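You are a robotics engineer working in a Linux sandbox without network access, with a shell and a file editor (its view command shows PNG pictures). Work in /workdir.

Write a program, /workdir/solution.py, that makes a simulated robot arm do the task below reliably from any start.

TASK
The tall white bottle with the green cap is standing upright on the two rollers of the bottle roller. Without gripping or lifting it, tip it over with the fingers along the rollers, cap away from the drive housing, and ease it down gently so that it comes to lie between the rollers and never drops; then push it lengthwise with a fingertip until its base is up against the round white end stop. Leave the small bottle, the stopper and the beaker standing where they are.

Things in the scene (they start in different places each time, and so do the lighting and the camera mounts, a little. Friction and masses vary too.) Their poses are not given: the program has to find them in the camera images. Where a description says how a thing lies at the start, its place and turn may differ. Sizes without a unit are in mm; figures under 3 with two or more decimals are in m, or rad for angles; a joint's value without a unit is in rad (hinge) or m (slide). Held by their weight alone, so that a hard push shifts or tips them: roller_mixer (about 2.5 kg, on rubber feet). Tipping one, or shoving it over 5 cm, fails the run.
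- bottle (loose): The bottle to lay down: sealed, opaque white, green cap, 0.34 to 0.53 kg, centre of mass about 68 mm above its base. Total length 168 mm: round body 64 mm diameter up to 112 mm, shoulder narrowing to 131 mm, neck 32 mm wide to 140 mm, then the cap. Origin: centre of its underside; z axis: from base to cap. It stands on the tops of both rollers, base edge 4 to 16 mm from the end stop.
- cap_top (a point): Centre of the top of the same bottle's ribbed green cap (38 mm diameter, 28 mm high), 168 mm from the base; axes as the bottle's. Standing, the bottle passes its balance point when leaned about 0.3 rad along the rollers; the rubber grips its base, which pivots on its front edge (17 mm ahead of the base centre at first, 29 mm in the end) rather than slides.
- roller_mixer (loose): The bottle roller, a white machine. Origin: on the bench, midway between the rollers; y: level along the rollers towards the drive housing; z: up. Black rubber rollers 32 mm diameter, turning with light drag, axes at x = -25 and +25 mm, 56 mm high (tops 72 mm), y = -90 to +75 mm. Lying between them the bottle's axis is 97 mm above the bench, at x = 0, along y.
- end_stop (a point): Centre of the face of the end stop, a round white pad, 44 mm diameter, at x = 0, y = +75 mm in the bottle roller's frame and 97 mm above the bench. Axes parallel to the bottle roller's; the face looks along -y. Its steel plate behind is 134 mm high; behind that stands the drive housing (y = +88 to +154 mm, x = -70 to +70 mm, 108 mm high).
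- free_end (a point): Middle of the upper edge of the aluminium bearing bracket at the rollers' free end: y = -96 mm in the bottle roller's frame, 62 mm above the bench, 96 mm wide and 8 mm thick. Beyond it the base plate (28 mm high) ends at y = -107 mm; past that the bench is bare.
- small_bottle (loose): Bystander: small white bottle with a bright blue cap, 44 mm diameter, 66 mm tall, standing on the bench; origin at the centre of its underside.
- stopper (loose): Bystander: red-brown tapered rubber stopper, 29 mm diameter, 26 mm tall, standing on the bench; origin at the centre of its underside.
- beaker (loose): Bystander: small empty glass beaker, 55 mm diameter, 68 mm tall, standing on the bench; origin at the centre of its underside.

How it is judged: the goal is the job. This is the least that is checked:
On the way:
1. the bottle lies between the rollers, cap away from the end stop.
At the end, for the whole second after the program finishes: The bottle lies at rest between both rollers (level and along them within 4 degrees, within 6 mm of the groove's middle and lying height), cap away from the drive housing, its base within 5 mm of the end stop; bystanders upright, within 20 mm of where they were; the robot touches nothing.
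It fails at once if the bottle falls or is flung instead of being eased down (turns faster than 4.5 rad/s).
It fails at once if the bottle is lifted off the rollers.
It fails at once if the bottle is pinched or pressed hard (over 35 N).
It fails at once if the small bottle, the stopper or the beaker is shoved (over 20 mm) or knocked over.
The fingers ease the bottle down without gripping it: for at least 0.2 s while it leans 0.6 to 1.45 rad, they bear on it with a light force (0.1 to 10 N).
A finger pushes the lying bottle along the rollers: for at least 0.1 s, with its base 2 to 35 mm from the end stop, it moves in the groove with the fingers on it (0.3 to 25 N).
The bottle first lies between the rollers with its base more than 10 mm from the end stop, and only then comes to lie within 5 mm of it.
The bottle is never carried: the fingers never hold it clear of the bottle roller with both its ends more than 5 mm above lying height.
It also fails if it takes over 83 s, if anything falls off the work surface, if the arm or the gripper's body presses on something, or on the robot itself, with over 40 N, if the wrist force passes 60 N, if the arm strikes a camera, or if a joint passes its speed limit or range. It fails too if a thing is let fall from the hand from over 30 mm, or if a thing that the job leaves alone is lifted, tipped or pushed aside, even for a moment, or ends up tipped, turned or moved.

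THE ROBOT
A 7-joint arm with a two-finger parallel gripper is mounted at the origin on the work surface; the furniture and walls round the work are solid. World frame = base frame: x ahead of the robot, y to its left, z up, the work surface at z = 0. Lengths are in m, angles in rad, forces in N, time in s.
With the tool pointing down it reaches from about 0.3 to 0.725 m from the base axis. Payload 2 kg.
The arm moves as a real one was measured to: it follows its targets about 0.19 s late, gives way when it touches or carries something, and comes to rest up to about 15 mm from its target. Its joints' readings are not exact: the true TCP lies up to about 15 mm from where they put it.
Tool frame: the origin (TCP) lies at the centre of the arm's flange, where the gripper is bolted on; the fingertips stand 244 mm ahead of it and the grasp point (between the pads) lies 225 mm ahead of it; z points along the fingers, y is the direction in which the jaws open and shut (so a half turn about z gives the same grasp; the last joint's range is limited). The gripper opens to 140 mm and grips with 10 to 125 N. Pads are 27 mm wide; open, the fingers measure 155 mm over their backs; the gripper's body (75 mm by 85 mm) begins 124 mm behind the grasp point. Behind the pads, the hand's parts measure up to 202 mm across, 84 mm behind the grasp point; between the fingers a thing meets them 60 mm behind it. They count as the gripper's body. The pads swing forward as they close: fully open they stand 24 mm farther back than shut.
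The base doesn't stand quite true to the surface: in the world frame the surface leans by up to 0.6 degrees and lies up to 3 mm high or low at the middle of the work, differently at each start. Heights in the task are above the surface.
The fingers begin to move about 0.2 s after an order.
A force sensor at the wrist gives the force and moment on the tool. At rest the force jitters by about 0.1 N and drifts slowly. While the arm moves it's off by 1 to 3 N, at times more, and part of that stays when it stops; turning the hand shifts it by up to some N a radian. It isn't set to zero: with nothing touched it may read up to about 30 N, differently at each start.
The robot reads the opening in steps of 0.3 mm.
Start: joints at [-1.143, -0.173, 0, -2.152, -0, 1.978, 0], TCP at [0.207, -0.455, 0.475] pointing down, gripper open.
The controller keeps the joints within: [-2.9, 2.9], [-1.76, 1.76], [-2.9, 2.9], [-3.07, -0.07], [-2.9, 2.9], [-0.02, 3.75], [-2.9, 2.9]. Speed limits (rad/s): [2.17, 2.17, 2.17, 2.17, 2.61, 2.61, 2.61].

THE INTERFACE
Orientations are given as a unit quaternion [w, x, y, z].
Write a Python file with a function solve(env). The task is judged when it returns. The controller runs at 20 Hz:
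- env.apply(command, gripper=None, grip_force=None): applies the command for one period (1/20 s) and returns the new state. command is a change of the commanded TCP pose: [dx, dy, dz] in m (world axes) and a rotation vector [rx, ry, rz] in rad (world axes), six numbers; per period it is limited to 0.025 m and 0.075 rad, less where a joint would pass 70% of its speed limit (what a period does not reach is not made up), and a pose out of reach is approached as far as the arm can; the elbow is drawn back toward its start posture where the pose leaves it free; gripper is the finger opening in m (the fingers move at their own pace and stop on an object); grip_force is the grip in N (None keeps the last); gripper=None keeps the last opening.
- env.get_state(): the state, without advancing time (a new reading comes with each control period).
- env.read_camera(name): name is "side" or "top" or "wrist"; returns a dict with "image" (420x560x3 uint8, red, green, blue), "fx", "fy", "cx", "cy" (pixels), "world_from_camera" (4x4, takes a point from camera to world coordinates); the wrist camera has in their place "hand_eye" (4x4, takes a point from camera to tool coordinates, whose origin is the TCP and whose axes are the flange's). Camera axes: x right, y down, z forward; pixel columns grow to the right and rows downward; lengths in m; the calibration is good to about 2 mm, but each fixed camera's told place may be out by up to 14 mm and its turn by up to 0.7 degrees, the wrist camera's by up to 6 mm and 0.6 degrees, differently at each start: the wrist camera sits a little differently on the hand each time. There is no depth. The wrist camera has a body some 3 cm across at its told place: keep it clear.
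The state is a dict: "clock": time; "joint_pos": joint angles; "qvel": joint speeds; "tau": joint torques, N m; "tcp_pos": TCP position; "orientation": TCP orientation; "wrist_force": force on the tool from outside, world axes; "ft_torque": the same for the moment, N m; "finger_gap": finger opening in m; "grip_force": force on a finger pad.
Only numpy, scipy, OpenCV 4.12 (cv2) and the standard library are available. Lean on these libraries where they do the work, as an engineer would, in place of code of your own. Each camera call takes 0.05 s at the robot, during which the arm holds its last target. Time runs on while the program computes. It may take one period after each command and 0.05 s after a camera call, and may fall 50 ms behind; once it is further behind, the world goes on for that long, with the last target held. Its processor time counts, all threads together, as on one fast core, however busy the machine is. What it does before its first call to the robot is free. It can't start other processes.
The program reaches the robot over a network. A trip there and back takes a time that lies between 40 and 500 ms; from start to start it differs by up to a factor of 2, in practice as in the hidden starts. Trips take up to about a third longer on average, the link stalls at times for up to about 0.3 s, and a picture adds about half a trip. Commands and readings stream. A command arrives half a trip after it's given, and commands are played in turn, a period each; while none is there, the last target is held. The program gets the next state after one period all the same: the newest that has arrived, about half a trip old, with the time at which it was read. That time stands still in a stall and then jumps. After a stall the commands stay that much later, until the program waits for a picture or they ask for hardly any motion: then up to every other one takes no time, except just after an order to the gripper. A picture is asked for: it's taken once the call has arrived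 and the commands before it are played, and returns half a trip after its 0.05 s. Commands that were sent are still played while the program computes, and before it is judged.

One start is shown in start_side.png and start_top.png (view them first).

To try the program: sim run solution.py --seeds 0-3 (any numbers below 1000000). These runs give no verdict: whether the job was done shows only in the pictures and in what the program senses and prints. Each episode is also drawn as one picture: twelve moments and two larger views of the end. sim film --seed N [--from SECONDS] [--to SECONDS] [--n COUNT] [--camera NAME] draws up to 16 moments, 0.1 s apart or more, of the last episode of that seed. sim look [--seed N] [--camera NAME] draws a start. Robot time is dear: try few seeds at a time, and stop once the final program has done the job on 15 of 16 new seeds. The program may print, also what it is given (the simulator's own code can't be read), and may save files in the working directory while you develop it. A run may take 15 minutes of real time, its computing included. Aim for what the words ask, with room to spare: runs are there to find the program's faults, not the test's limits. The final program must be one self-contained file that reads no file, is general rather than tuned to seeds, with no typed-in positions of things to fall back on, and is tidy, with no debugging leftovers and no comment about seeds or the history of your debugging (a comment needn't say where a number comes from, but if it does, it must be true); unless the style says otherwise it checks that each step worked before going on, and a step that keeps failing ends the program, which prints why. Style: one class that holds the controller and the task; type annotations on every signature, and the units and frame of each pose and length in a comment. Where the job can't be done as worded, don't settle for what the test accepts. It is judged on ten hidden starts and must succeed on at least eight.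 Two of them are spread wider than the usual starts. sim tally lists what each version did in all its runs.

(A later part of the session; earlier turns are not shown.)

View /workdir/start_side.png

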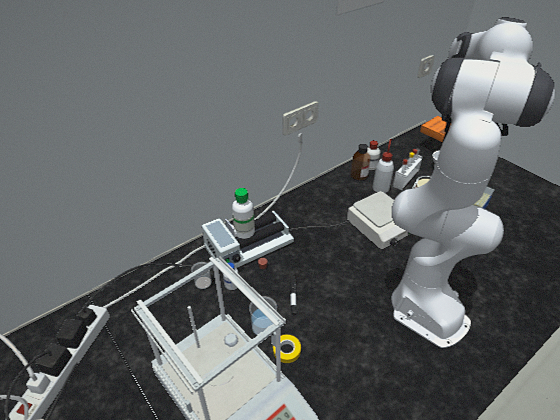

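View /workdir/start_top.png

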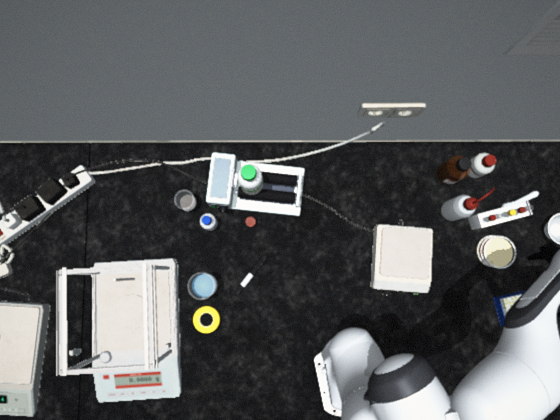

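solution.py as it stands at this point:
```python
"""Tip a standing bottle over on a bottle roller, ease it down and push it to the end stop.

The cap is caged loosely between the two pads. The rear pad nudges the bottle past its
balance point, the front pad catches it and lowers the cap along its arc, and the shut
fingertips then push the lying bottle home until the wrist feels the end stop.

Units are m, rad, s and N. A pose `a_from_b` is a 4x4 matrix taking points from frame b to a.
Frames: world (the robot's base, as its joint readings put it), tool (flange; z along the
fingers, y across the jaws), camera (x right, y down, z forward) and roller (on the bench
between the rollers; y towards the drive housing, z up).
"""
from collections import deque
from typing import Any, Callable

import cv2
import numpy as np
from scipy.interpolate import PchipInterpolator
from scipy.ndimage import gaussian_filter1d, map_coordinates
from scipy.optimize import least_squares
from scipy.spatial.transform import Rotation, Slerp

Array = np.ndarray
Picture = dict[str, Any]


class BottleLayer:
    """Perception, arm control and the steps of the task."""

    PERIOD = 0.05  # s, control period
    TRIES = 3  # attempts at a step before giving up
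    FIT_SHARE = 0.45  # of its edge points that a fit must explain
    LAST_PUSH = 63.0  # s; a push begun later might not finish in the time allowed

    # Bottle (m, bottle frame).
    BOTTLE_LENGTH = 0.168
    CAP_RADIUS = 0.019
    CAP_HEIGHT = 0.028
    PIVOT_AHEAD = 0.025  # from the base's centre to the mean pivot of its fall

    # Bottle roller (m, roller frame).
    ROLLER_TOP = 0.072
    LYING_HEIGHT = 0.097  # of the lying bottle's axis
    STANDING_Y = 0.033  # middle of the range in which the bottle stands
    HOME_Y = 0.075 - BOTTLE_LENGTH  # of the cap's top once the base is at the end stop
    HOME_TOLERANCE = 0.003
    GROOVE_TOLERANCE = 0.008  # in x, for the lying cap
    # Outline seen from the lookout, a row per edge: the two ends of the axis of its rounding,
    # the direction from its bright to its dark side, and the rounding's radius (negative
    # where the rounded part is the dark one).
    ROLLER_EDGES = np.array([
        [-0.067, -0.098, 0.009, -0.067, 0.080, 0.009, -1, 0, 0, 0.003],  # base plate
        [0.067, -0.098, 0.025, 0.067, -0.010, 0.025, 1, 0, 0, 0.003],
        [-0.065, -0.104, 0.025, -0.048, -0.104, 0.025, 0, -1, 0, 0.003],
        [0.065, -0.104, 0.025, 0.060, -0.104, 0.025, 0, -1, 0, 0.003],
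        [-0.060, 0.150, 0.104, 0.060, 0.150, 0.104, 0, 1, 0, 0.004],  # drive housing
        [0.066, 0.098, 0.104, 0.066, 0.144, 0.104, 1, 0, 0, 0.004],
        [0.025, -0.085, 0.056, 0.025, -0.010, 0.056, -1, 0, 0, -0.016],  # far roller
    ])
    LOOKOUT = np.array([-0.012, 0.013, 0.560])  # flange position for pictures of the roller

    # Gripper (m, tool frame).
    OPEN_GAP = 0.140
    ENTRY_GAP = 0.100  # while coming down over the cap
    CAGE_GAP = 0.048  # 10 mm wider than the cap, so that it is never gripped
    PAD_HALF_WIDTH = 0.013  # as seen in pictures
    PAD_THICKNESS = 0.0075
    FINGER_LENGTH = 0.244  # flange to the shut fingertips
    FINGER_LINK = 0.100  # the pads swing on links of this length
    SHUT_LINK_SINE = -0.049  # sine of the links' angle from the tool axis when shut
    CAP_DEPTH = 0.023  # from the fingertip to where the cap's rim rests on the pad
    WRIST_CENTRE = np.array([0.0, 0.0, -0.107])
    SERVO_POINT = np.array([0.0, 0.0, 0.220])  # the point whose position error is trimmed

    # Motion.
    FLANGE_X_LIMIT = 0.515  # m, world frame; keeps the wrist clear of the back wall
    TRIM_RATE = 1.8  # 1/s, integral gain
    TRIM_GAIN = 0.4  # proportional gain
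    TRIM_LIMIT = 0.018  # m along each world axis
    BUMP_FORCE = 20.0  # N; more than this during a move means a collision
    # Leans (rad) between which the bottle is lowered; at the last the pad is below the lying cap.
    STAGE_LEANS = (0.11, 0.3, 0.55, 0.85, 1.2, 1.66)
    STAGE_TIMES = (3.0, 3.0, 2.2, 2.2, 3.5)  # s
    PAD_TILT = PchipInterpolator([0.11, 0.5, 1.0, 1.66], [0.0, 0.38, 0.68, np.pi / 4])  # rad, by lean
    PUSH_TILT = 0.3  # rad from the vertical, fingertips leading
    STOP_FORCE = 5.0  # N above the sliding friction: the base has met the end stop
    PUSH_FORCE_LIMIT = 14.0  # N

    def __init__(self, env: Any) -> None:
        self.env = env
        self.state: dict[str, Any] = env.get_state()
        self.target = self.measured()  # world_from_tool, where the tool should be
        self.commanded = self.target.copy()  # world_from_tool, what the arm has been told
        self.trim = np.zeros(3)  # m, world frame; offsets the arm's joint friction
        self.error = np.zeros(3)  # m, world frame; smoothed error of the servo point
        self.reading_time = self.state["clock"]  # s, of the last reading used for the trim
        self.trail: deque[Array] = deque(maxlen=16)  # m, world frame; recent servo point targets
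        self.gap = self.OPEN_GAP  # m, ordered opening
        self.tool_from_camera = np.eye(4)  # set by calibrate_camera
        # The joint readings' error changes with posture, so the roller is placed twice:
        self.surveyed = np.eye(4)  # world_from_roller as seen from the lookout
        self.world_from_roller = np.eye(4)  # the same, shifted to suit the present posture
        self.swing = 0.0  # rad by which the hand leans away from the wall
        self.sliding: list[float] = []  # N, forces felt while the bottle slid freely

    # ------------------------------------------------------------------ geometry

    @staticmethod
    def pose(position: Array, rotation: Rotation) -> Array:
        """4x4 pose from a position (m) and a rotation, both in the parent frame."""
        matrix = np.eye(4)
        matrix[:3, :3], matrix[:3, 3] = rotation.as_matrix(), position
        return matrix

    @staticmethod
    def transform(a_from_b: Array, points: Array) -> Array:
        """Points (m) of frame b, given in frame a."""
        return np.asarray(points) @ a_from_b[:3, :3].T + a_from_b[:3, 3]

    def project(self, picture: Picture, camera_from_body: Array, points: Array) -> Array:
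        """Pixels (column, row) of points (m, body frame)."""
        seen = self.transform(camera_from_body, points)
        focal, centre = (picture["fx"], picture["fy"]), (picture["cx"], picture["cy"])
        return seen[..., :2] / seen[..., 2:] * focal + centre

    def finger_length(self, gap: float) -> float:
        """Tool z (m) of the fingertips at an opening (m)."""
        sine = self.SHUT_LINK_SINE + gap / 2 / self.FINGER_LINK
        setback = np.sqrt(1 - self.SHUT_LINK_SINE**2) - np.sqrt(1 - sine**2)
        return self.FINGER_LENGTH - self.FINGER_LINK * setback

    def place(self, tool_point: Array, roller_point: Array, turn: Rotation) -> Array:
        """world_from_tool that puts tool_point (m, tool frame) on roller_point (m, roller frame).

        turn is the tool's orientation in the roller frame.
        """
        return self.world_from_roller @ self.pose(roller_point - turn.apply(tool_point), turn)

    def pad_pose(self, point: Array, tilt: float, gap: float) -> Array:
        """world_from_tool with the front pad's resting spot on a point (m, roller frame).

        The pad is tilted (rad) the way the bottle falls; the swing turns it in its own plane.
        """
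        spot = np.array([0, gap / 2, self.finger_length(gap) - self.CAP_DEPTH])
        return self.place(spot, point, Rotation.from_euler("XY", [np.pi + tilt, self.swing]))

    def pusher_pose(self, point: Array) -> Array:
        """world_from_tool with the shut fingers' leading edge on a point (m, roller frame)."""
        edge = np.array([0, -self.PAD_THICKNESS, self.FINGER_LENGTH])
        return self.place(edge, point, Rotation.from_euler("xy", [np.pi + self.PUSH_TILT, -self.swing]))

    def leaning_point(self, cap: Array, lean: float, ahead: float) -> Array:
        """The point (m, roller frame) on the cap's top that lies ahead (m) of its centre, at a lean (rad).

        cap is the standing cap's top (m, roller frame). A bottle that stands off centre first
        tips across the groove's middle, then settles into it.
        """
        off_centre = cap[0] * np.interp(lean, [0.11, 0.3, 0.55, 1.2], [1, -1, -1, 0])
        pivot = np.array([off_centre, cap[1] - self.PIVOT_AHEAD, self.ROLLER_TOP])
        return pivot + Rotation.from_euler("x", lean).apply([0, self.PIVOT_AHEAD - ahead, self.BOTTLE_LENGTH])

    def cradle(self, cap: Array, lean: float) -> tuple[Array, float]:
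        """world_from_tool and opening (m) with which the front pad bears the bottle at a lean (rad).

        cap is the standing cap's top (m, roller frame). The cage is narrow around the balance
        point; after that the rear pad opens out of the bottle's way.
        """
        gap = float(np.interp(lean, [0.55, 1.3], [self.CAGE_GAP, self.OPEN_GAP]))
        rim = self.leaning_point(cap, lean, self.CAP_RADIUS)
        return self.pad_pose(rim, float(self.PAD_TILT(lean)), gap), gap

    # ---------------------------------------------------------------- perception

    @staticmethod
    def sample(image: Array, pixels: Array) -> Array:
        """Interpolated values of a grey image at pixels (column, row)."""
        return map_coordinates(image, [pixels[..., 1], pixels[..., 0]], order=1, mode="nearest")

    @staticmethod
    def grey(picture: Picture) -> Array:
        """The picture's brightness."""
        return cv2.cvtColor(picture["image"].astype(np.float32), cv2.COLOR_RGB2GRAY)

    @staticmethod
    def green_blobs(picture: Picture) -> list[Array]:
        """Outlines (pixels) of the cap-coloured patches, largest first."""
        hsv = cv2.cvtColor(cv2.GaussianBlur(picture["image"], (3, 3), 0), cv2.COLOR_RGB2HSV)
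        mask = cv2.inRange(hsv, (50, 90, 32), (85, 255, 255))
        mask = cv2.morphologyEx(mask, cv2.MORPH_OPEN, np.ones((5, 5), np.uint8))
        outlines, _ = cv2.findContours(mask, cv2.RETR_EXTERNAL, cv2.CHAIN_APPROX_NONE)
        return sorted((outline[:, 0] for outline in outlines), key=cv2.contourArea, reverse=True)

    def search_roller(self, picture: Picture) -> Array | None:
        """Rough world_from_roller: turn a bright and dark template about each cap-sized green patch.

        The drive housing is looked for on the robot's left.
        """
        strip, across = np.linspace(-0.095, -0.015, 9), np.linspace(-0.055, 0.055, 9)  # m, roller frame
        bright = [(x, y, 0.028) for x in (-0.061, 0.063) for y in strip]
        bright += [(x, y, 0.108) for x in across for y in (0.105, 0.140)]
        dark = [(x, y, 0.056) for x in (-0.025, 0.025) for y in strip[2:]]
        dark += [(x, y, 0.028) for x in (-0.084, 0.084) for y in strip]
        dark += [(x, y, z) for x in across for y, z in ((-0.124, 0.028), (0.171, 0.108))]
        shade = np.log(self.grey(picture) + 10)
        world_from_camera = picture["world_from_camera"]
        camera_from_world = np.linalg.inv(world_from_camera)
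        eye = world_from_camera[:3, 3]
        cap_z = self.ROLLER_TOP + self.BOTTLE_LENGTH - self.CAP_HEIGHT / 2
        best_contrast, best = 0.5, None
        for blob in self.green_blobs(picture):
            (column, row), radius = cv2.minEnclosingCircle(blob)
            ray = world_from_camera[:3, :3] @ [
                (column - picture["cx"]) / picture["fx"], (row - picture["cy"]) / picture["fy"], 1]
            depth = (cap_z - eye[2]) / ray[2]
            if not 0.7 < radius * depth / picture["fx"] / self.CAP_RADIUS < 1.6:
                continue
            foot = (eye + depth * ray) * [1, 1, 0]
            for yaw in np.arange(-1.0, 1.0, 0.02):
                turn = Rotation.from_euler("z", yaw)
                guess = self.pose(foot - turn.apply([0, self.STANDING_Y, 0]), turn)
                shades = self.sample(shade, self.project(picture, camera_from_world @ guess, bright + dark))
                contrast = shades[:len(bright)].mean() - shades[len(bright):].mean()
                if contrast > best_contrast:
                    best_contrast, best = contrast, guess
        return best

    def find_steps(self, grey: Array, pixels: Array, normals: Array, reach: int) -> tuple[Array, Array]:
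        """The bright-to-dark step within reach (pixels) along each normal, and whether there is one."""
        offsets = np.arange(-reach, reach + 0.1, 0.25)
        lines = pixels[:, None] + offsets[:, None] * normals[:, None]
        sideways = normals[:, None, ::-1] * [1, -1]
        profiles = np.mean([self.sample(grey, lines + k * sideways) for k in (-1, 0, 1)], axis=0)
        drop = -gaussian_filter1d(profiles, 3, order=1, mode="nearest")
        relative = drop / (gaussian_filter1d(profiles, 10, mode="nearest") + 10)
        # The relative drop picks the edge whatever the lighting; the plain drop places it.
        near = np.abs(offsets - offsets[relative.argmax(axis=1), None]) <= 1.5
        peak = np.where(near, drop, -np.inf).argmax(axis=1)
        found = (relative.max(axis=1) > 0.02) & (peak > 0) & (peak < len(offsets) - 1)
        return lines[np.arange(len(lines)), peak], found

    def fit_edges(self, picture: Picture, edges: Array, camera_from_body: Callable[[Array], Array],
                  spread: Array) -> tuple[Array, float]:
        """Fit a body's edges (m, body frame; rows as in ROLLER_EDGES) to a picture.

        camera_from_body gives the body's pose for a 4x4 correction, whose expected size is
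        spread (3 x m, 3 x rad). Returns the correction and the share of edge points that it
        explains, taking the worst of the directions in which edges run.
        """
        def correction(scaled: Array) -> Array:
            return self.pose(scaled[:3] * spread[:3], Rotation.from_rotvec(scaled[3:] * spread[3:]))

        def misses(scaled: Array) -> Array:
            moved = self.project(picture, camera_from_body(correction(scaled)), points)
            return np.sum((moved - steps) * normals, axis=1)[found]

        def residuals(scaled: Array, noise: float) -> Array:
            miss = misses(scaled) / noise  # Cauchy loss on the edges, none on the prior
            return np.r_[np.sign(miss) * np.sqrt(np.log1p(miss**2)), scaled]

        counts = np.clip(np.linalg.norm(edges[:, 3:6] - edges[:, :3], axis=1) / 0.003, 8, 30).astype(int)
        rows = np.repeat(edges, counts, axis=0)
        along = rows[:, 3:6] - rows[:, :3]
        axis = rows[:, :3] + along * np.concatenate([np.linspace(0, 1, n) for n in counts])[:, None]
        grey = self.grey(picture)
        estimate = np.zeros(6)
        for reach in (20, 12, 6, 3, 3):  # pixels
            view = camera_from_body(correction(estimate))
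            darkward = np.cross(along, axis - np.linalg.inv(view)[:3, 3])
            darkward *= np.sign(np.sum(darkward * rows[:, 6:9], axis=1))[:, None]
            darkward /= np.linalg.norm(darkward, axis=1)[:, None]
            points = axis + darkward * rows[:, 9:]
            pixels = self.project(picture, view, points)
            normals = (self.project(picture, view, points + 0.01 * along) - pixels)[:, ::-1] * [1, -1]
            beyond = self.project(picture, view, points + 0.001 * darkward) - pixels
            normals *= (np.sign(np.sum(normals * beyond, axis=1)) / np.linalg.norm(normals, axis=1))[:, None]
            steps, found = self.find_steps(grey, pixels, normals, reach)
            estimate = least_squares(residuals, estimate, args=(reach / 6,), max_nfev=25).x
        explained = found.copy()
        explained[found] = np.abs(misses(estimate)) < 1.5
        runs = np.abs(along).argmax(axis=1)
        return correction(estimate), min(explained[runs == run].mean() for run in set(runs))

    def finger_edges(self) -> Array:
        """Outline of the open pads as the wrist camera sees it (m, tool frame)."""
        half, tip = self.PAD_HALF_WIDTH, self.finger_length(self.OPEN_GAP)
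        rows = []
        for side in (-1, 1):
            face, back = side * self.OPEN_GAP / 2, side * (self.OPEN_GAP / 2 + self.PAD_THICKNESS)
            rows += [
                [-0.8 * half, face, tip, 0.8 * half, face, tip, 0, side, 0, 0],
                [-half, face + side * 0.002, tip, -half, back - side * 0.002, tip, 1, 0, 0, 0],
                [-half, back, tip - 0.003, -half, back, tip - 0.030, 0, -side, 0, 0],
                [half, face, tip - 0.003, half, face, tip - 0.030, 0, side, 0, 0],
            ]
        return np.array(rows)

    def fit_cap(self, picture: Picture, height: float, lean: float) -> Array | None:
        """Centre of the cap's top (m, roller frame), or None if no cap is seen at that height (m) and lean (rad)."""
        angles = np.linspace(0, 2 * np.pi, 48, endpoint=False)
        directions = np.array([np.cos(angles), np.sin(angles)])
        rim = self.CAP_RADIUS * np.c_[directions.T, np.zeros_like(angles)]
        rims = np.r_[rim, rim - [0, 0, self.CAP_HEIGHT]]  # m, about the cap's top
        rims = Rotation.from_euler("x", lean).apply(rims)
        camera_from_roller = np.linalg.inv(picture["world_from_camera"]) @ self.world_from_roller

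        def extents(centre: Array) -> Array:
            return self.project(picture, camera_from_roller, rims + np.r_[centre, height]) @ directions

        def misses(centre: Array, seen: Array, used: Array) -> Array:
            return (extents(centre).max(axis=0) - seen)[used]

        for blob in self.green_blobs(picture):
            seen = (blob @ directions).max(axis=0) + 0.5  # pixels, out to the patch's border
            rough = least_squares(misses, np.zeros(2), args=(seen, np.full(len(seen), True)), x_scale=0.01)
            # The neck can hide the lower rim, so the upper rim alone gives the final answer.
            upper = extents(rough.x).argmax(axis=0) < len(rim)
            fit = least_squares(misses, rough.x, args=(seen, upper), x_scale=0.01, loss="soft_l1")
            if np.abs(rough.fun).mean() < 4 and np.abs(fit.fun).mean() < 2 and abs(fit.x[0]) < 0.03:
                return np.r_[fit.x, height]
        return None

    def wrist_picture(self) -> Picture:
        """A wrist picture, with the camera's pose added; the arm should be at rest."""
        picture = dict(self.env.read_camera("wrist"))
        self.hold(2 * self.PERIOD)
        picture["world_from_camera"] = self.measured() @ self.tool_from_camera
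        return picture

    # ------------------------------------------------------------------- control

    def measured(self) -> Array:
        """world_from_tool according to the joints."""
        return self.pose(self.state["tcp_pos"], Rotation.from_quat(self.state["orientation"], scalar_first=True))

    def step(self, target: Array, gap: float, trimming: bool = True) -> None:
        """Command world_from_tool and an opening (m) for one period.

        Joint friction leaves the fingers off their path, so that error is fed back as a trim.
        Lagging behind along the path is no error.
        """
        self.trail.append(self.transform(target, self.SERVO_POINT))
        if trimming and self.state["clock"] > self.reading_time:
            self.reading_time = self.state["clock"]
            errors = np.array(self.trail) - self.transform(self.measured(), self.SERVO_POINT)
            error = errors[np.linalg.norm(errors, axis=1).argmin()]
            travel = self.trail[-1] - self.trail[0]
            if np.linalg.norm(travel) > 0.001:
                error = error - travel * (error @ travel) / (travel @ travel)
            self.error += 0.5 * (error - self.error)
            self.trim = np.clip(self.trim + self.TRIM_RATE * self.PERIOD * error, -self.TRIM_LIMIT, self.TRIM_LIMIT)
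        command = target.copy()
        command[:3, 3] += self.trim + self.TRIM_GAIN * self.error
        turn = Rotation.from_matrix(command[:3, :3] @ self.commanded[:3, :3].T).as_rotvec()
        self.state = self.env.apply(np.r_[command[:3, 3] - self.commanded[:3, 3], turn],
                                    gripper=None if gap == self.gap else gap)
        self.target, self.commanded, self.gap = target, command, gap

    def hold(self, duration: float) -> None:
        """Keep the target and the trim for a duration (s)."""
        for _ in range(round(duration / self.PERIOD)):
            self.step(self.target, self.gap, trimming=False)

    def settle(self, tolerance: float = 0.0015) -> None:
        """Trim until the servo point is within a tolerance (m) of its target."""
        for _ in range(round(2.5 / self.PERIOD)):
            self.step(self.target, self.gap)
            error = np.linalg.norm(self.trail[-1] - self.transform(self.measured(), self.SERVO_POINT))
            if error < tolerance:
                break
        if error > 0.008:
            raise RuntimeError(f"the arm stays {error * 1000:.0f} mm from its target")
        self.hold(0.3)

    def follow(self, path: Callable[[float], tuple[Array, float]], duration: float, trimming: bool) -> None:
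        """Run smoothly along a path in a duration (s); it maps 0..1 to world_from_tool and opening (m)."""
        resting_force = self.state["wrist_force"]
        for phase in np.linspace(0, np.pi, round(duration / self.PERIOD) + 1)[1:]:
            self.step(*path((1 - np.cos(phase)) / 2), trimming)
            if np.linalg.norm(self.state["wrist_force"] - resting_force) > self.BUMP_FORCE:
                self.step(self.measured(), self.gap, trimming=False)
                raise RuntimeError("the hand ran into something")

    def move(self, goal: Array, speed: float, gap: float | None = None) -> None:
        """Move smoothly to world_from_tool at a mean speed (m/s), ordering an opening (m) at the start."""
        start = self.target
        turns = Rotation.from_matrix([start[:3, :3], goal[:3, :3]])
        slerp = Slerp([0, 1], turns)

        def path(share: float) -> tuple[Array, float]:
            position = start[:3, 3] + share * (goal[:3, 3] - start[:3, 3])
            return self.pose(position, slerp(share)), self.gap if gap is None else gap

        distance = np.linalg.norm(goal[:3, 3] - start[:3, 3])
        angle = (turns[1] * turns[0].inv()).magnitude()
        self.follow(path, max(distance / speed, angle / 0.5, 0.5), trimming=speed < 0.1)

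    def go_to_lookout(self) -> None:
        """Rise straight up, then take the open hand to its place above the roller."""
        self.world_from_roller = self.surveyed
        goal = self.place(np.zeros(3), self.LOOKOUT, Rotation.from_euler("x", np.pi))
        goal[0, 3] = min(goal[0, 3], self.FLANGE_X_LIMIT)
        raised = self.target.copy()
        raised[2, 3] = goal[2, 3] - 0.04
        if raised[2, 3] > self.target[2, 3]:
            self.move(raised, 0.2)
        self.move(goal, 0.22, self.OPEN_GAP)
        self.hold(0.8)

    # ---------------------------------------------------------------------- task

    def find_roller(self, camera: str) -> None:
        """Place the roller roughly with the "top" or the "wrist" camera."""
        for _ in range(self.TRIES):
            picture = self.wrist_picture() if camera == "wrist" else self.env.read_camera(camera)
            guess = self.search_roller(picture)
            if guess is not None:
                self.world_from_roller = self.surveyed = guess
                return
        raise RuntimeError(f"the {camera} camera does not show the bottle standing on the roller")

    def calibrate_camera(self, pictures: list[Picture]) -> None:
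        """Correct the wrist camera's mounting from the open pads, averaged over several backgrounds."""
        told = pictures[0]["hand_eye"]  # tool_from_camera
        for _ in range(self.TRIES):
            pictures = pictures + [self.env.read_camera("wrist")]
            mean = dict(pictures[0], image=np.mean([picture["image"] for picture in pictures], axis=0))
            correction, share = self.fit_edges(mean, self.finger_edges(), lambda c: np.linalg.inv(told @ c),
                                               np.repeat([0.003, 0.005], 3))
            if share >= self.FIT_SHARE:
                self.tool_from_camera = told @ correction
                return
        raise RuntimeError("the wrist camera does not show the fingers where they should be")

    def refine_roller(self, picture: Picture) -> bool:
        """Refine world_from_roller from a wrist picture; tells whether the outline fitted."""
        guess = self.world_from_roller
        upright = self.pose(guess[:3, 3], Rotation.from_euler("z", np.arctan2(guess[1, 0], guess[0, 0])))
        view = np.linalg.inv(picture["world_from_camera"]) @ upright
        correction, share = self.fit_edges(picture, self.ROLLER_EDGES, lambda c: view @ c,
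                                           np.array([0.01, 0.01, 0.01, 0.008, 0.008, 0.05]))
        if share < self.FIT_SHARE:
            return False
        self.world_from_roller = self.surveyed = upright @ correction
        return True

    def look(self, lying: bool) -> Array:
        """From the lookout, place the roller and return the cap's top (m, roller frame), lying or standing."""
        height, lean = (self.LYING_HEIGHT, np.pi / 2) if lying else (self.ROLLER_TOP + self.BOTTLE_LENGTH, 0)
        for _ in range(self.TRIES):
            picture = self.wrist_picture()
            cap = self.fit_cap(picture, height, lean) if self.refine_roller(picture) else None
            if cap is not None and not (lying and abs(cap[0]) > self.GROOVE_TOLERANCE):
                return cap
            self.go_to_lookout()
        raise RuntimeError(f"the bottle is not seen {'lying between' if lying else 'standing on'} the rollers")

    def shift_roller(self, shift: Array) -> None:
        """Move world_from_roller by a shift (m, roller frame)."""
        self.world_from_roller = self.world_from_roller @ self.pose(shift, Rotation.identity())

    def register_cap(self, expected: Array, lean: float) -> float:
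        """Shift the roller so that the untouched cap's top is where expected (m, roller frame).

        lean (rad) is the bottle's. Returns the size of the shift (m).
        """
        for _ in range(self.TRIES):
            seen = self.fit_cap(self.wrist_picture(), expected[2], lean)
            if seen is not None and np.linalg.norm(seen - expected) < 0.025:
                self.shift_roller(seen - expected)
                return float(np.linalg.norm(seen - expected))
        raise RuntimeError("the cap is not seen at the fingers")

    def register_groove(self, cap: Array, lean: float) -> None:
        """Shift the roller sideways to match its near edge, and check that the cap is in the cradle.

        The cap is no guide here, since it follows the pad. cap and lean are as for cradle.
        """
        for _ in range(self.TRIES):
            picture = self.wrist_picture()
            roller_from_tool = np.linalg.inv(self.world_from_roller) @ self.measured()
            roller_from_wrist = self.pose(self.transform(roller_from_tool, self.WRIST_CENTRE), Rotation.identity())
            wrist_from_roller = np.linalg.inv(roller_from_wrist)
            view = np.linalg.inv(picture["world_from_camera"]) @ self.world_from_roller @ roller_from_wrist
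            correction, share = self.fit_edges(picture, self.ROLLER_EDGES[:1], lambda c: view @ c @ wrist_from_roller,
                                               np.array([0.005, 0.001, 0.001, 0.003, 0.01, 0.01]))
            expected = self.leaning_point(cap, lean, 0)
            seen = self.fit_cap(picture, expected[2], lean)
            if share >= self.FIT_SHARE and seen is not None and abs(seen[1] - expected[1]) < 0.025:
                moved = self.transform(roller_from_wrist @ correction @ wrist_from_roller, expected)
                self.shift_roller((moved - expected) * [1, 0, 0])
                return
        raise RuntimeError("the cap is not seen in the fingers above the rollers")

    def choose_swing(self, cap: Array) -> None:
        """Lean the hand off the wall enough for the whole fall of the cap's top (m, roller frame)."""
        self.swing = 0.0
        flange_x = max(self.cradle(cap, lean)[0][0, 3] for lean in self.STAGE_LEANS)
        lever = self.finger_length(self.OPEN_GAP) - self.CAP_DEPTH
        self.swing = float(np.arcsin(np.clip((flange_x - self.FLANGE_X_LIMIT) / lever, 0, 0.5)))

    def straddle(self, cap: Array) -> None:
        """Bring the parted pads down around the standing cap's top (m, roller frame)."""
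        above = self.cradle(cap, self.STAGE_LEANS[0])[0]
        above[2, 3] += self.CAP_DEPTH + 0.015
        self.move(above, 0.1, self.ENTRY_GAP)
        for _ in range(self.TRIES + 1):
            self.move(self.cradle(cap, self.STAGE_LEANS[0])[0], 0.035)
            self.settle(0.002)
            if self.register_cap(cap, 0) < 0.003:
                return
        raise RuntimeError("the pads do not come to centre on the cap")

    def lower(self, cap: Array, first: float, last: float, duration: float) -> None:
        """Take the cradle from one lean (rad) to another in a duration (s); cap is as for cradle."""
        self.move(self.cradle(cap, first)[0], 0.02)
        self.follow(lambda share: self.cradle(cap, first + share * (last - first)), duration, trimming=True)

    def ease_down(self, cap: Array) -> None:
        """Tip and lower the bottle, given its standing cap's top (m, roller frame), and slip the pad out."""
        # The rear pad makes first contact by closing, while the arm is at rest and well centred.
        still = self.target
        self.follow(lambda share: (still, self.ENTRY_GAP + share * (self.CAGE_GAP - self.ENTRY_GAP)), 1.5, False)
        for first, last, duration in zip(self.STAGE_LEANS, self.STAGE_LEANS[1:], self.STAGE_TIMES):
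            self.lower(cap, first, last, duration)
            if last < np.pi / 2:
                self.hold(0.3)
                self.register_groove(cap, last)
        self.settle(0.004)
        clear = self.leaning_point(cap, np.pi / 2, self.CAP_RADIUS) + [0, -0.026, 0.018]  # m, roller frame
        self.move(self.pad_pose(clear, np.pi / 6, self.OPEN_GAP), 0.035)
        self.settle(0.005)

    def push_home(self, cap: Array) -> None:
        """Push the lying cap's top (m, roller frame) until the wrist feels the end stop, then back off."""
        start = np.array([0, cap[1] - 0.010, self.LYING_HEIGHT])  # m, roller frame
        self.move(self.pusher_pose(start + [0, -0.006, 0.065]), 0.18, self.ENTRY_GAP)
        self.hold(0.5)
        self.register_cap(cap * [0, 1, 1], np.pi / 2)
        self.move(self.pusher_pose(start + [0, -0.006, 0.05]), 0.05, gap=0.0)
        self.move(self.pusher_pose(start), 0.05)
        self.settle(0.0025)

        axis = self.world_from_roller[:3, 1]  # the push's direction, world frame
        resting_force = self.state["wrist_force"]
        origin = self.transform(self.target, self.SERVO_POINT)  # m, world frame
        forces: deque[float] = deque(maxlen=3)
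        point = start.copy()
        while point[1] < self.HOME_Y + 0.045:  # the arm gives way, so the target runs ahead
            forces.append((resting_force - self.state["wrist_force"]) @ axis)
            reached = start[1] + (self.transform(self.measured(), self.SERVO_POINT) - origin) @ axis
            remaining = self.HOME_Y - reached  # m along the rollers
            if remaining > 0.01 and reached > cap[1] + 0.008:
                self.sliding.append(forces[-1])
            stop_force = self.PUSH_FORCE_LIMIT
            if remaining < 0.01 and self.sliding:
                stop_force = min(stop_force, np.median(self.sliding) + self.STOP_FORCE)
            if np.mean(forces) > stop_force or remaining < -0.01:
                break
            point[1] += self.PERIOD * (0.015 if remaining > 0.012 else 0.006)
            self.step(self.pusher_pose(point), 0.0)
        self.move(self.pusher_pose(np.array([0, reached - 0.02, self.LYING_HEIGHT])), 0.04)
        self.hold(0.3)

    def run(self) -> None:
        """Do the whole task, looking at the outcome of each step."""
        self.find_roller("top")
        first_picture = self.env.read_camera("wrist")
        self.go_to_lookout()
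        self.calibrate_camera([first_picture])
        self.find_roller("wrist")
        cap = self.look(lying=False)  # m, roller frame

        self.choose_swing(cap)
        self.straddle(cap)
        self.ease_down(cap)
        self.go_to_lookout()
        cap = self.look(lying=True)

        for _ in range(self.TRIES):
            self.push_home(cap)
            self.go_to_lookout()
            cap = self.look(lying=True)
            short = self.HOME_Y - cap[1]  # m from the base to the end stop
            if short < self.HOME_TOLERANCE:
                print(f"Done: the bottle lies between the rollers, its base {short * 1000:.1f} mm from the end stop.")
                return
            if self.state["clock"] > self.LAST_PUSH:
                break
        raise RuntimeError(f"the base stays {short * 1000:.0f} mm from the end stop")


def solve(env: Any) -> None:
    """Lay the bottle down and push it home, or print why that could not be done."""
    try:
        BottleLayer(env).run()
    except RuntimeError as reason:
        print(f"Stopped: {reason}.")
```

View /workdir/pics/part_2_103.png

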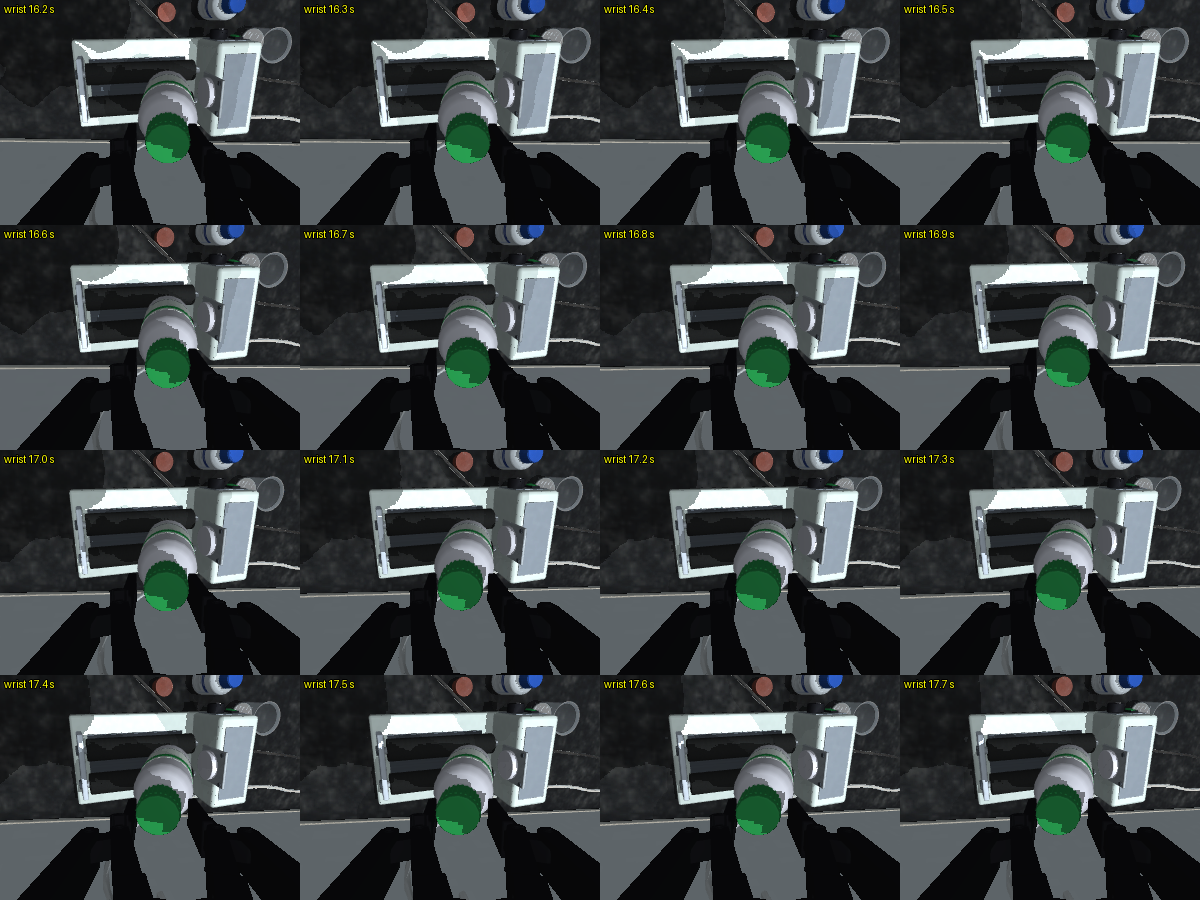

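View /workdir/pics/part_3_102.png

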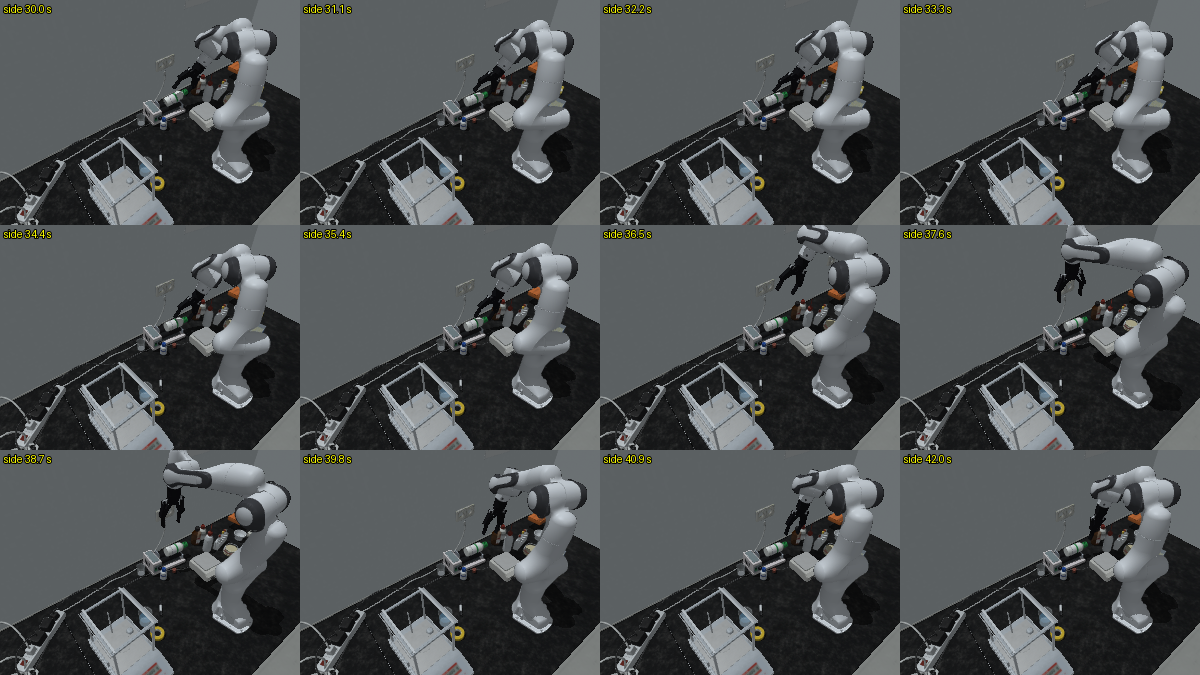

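```bash
cd /workdir; sed -i 's/tolerance: float = 0.0015)/tolerance: float)/' solution.py; sim run solution.py --seeds 200-207
```

```text
seed 200: ran (56.38 s)
  peaks (forces smoothed over 0.04 s; joint_speed as a share of its limit): {'wrist_N': 7.37, 'joint_speed': 0.39}
  printed:
    Done: the bottle lies between the rollers, its base 0.5 mm from the end stop.
seed 201: ran (55.92 s)
  peaks (forces smoothed over 0.04 s; joint_speed as a share of its limit): {'wrist_N': 9.03, 'joint_speed': 0.4}
  printed:
    Done: the bottle lies between the rollers, its base 1.7 mm from the end stop.
seed 202: ran (54.31 s)
  peaks (forces smoothed over 0.04 s; joint_speed as a share of its limit): {'wrist_N': 7.37, 'joint_speed': 0.37}
  printed:
    Done: the bottle lies between the rollers, its base 1.7 mm from the end stop.
seed 203: ran (55.72 s)
  peaks (forces smoothed over 0.04 s; joint_speed as a share of its limit): {'wrist_N': 9.11, 'joint_speed': 0.38}
  printed:
    Done: the bottle lies between the rollers, its base 1.2 mm from the end stop.
seed 204: ran (55.49 s)
  peaks (forces smoothed over 0.04 s; joint_speed as a share of its limit): {'wrist_N': 11.67, 'joint_speed': 0.39}
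  printed:
    Done: the bottle lies between the rollers, its base 1.3 mm from the end stop.
seed 205: ran (55.99 s)
  peaks (forces smoothed over 0.04 s; joint_speed as a share of its limit): {'wrist_N': 7.74, 'joint_speed': 0.36}
  printed:
    Done: the bottle lies between the rollers, its base 1.6 mm from the end stop.
seed 206: ran (55.59 s)
  peaks (forces smoothed over 0.04 s; joint_speed as a share of its limit): {'wrist_N': 7.85, 'joint_speed': 0.34}
  printed:
    Done: the bottle lies between the rollers, its base 1.6 mm from the end stop.
seed 207: ran (55.94 s)
  peaks (forces smoothed over 0.04 s; joint_speed as a share of its limit): {'wrist_N': 7.59, 'joint_speed': 0.39}
  printed:
    Done: the bottle lies between the rollers, its base -0.9 mm from the end stop.
seed 200 drawn, picture: /workdir/pics/film_26_200.png
seed 201 drawn, picture: /workdir/pics/film_26_201.png
seed 202 drawn, picture: /workdir/pics/film_26_202.png
seed 203 drawn, picture: /workdir/pics/film_26_203.png
seed 204 drawn, picture: /workdir/pics/film_26_204.png
seed 205 drawn, picture: /workdir/pics/film_26_205.png
seed 206 drawn, picture: /workdir/pics/film_26_206.png
seed 207 drawn, picture: /workdir/pics/film_26_207.png
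8 run
```

```bash
cd /workdir; sim run solution.py --seeds 208-215 | grep -v drawn; python3 - <<'E'
import cv2,glob,numpy as np
fs=[sorted(glob.glob(f'pics/film_*_{s}.png'))[-1] for s in range(200,216)]
ims=[cv2.imread(f) for f in fs]
w=[cv2.resize(i[675:1000,100:600],None,fx=.9,fy=.9) for i in ims]
cv2.imwrite('m.png',np.vstack([np.hstack(w[i*4:i*4+4]) for i in range(4)]))
# start against end, side camera
p=[cv2.resize(np.hstack([i[50:160,95:245],i[500:610,995:1145]]),None,fx=1.6,fy=1.6,interpolation=cv2.INTER_CUBIC) for i in ims]
cv2.imwrite('m2.png',np.vstack([np.hstack(p[i*4:i*4+4]) for i in range(4)]))
E
sim tally
```

View /workdir/m.png

View /workdir/m2.png

```text
seed 208: ran (56.51 s)
  peaks (forces smoothed over 0.04 s; joint_speed as a share of its limit): {'wrist_N': 7.72, 'joint_speed': 0.39}
  printed:
    Done: the bottle lies between the rollers, its base 1.2 mm from the end stop.
seed 209: ran (54.93 s)
  peaks (forces smoothed over 0.04 s; joint_speed as a share of its limit): {'wrist_N': 9.7, 'joint_speed': 0.37}
  printed:
    Done: the bottle lies between the rollers, its base 0.8 mm from the end stop.
seed 210: ran (55.18 s)
  peaks (forces smoothed over 0.04 s; joint_speed as a share of its limit): {'wrist_N': 7.74, 'joint_speed': 0.33}
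  printed:
    Done: the bottle lies between the rollers, its base 0.6 mm from the end stop.
seed 211: ran (55.51 s)
  peaks (forces smoothed over 0.04 s; joint_speed as a share of its limit): {'wrist_N': 7.51, 'joint_speed': 0.32}
  printed:
    Done: the bottle lies between the rollers, its base 1.1 mm from the end stop.
seed 212: ran (56.38 s)
  peaks (forces smoothed over 0.04 s; joint_speed as a share of its limit): {'wrist_N': 7.64, 'joint_speed': 0.3}
  printed:
    Done: the bottle lies between the rollers, its base 0.8 mm from the end stop.
seed 213: ran (54.85 s)
  peaks (forces smoothed over 0.04 s; joint_speed as a share of its limit): {'wrist_N': 8.8, 'joint_speed': 0.36}
  printed:
    Done: the bottle lies between the rollers, its base 1.5 mm from the end stop.
seed 214: ran (55.13 s)
  peaks (forces smoothed over 0.04 s; joint_speed as a share of its limit): {'wrist_N': 7.84, 'joint_speed': 0.31}
  printed:
    Done: the bottle lies between the rollers, its base 1.4 mm from the end stop.
seed 215: ran (55.98 s)
  peaks (forces smoothed over 0.04 s; joint_speed as a share of its limit): {'wrist_N': 8.82, 'joint_speed': 0.36}
  printed:
    Done: the bottle lies between the rollers, its base 0.6 mm from the end stop.
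8 run
version 1, dev/dump.py: 2 runs, on seeds 0-1; peak wrist force 0 N, highest fall 0 mm, largest shift of a thing to be left alone 0 mm
version 2, dev/probe.py: 2 runs, on seeds 0,20; peak wrist force 2 N, highest fall 0 mm, largest shift of a thing to be left alone 0 mm
version 3, dev/run.py: 1 runs, on seeds 0; peak wrist force 10 N, highest fall 0 mm, largest shift of a thing to be left alone 0 mm
version 4, dev/run.py: 3 runs, on seeds 17,34,38; peak wrist force 10 N, highest fall 0 mm, largest shift of a thing to be left alone 0 mm
version 5, dev/run.py: 3 runs, on seeds 15,35,38; peak wrist force 12 N, highest fall 1 mm, largest shift of a thing to be left alone 0 mm
version 6, dev/run.py: 3 runs, on seeds 14,20,38; peak wrist force 9 N, highest fall 0 mm, largest shift of a thing to be left alone 0 mm
version 7, dev/run.py: 4 runs, on seeds 100-103; peak wrist force 12 N, highest fall 0 mm, largest shift of a thing to be left alone 0 mm
version 8, solution.py as it stands: 16 runs, on seeds 200-215; peak wrist force 12 N, highest fall 0 mm, largest shift of a thing to be left alone 0 mm
```

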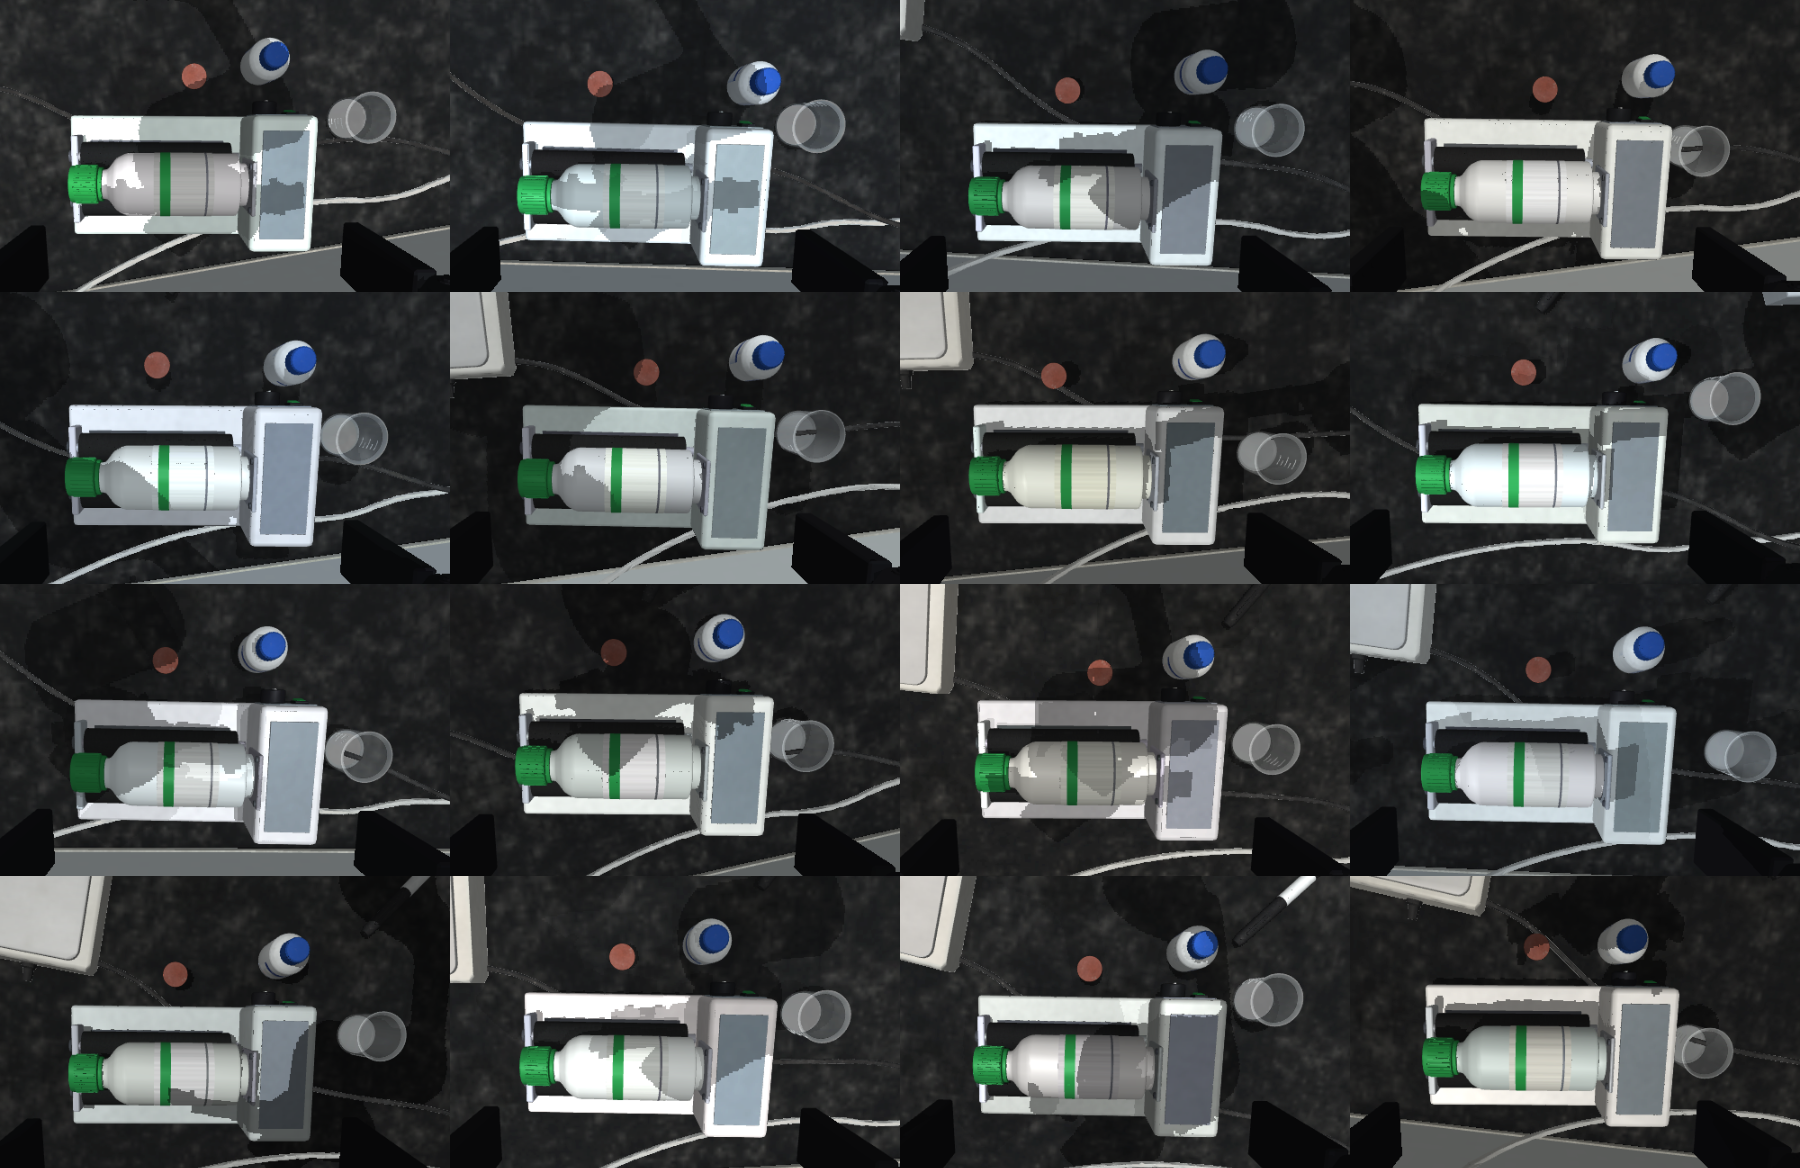

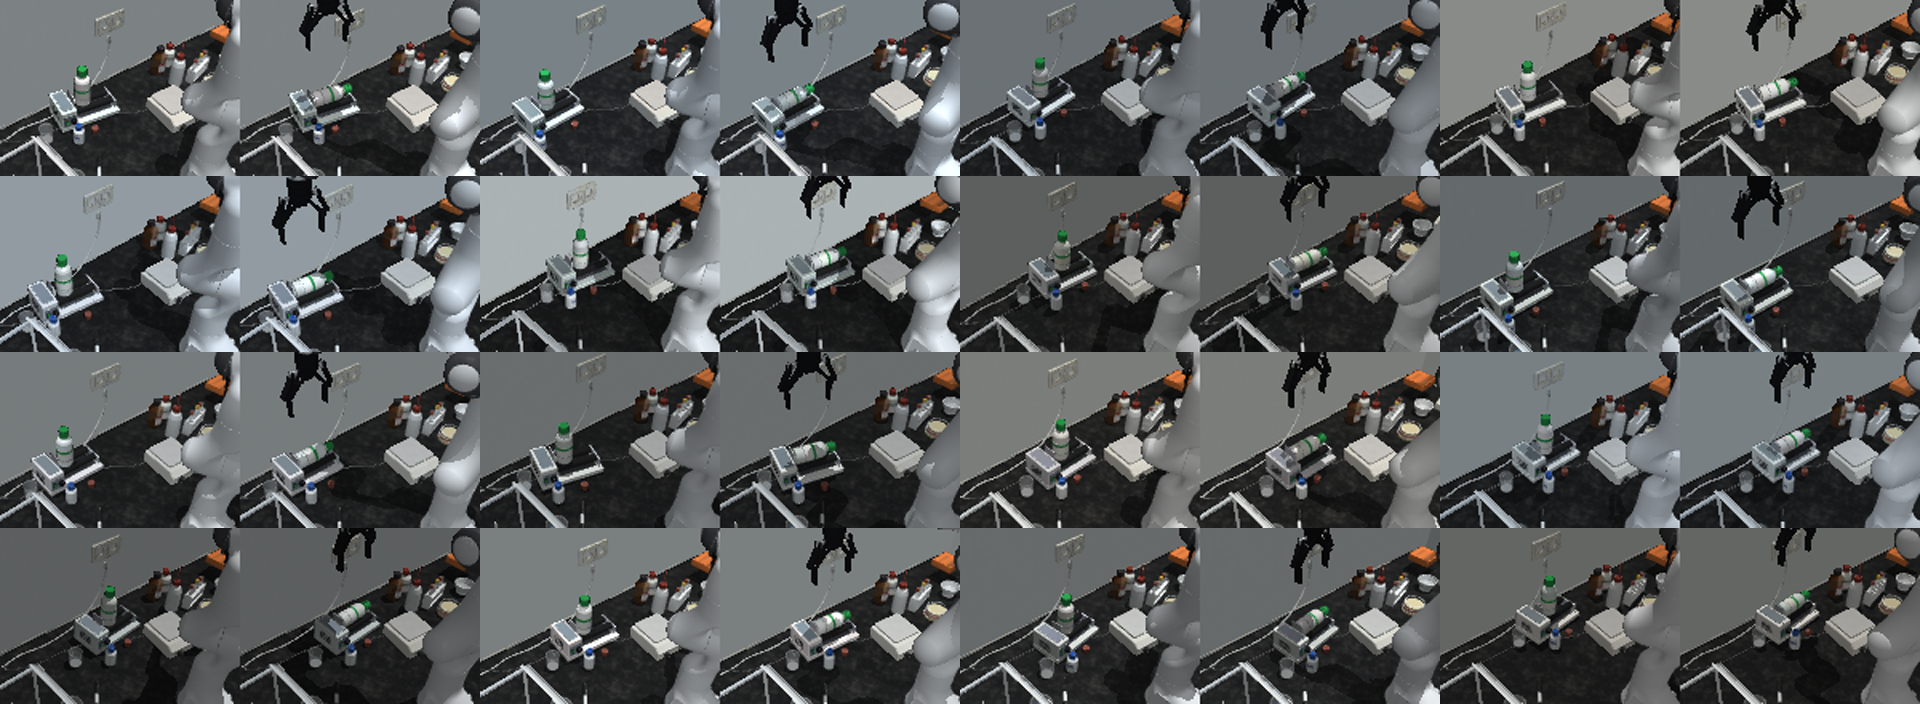

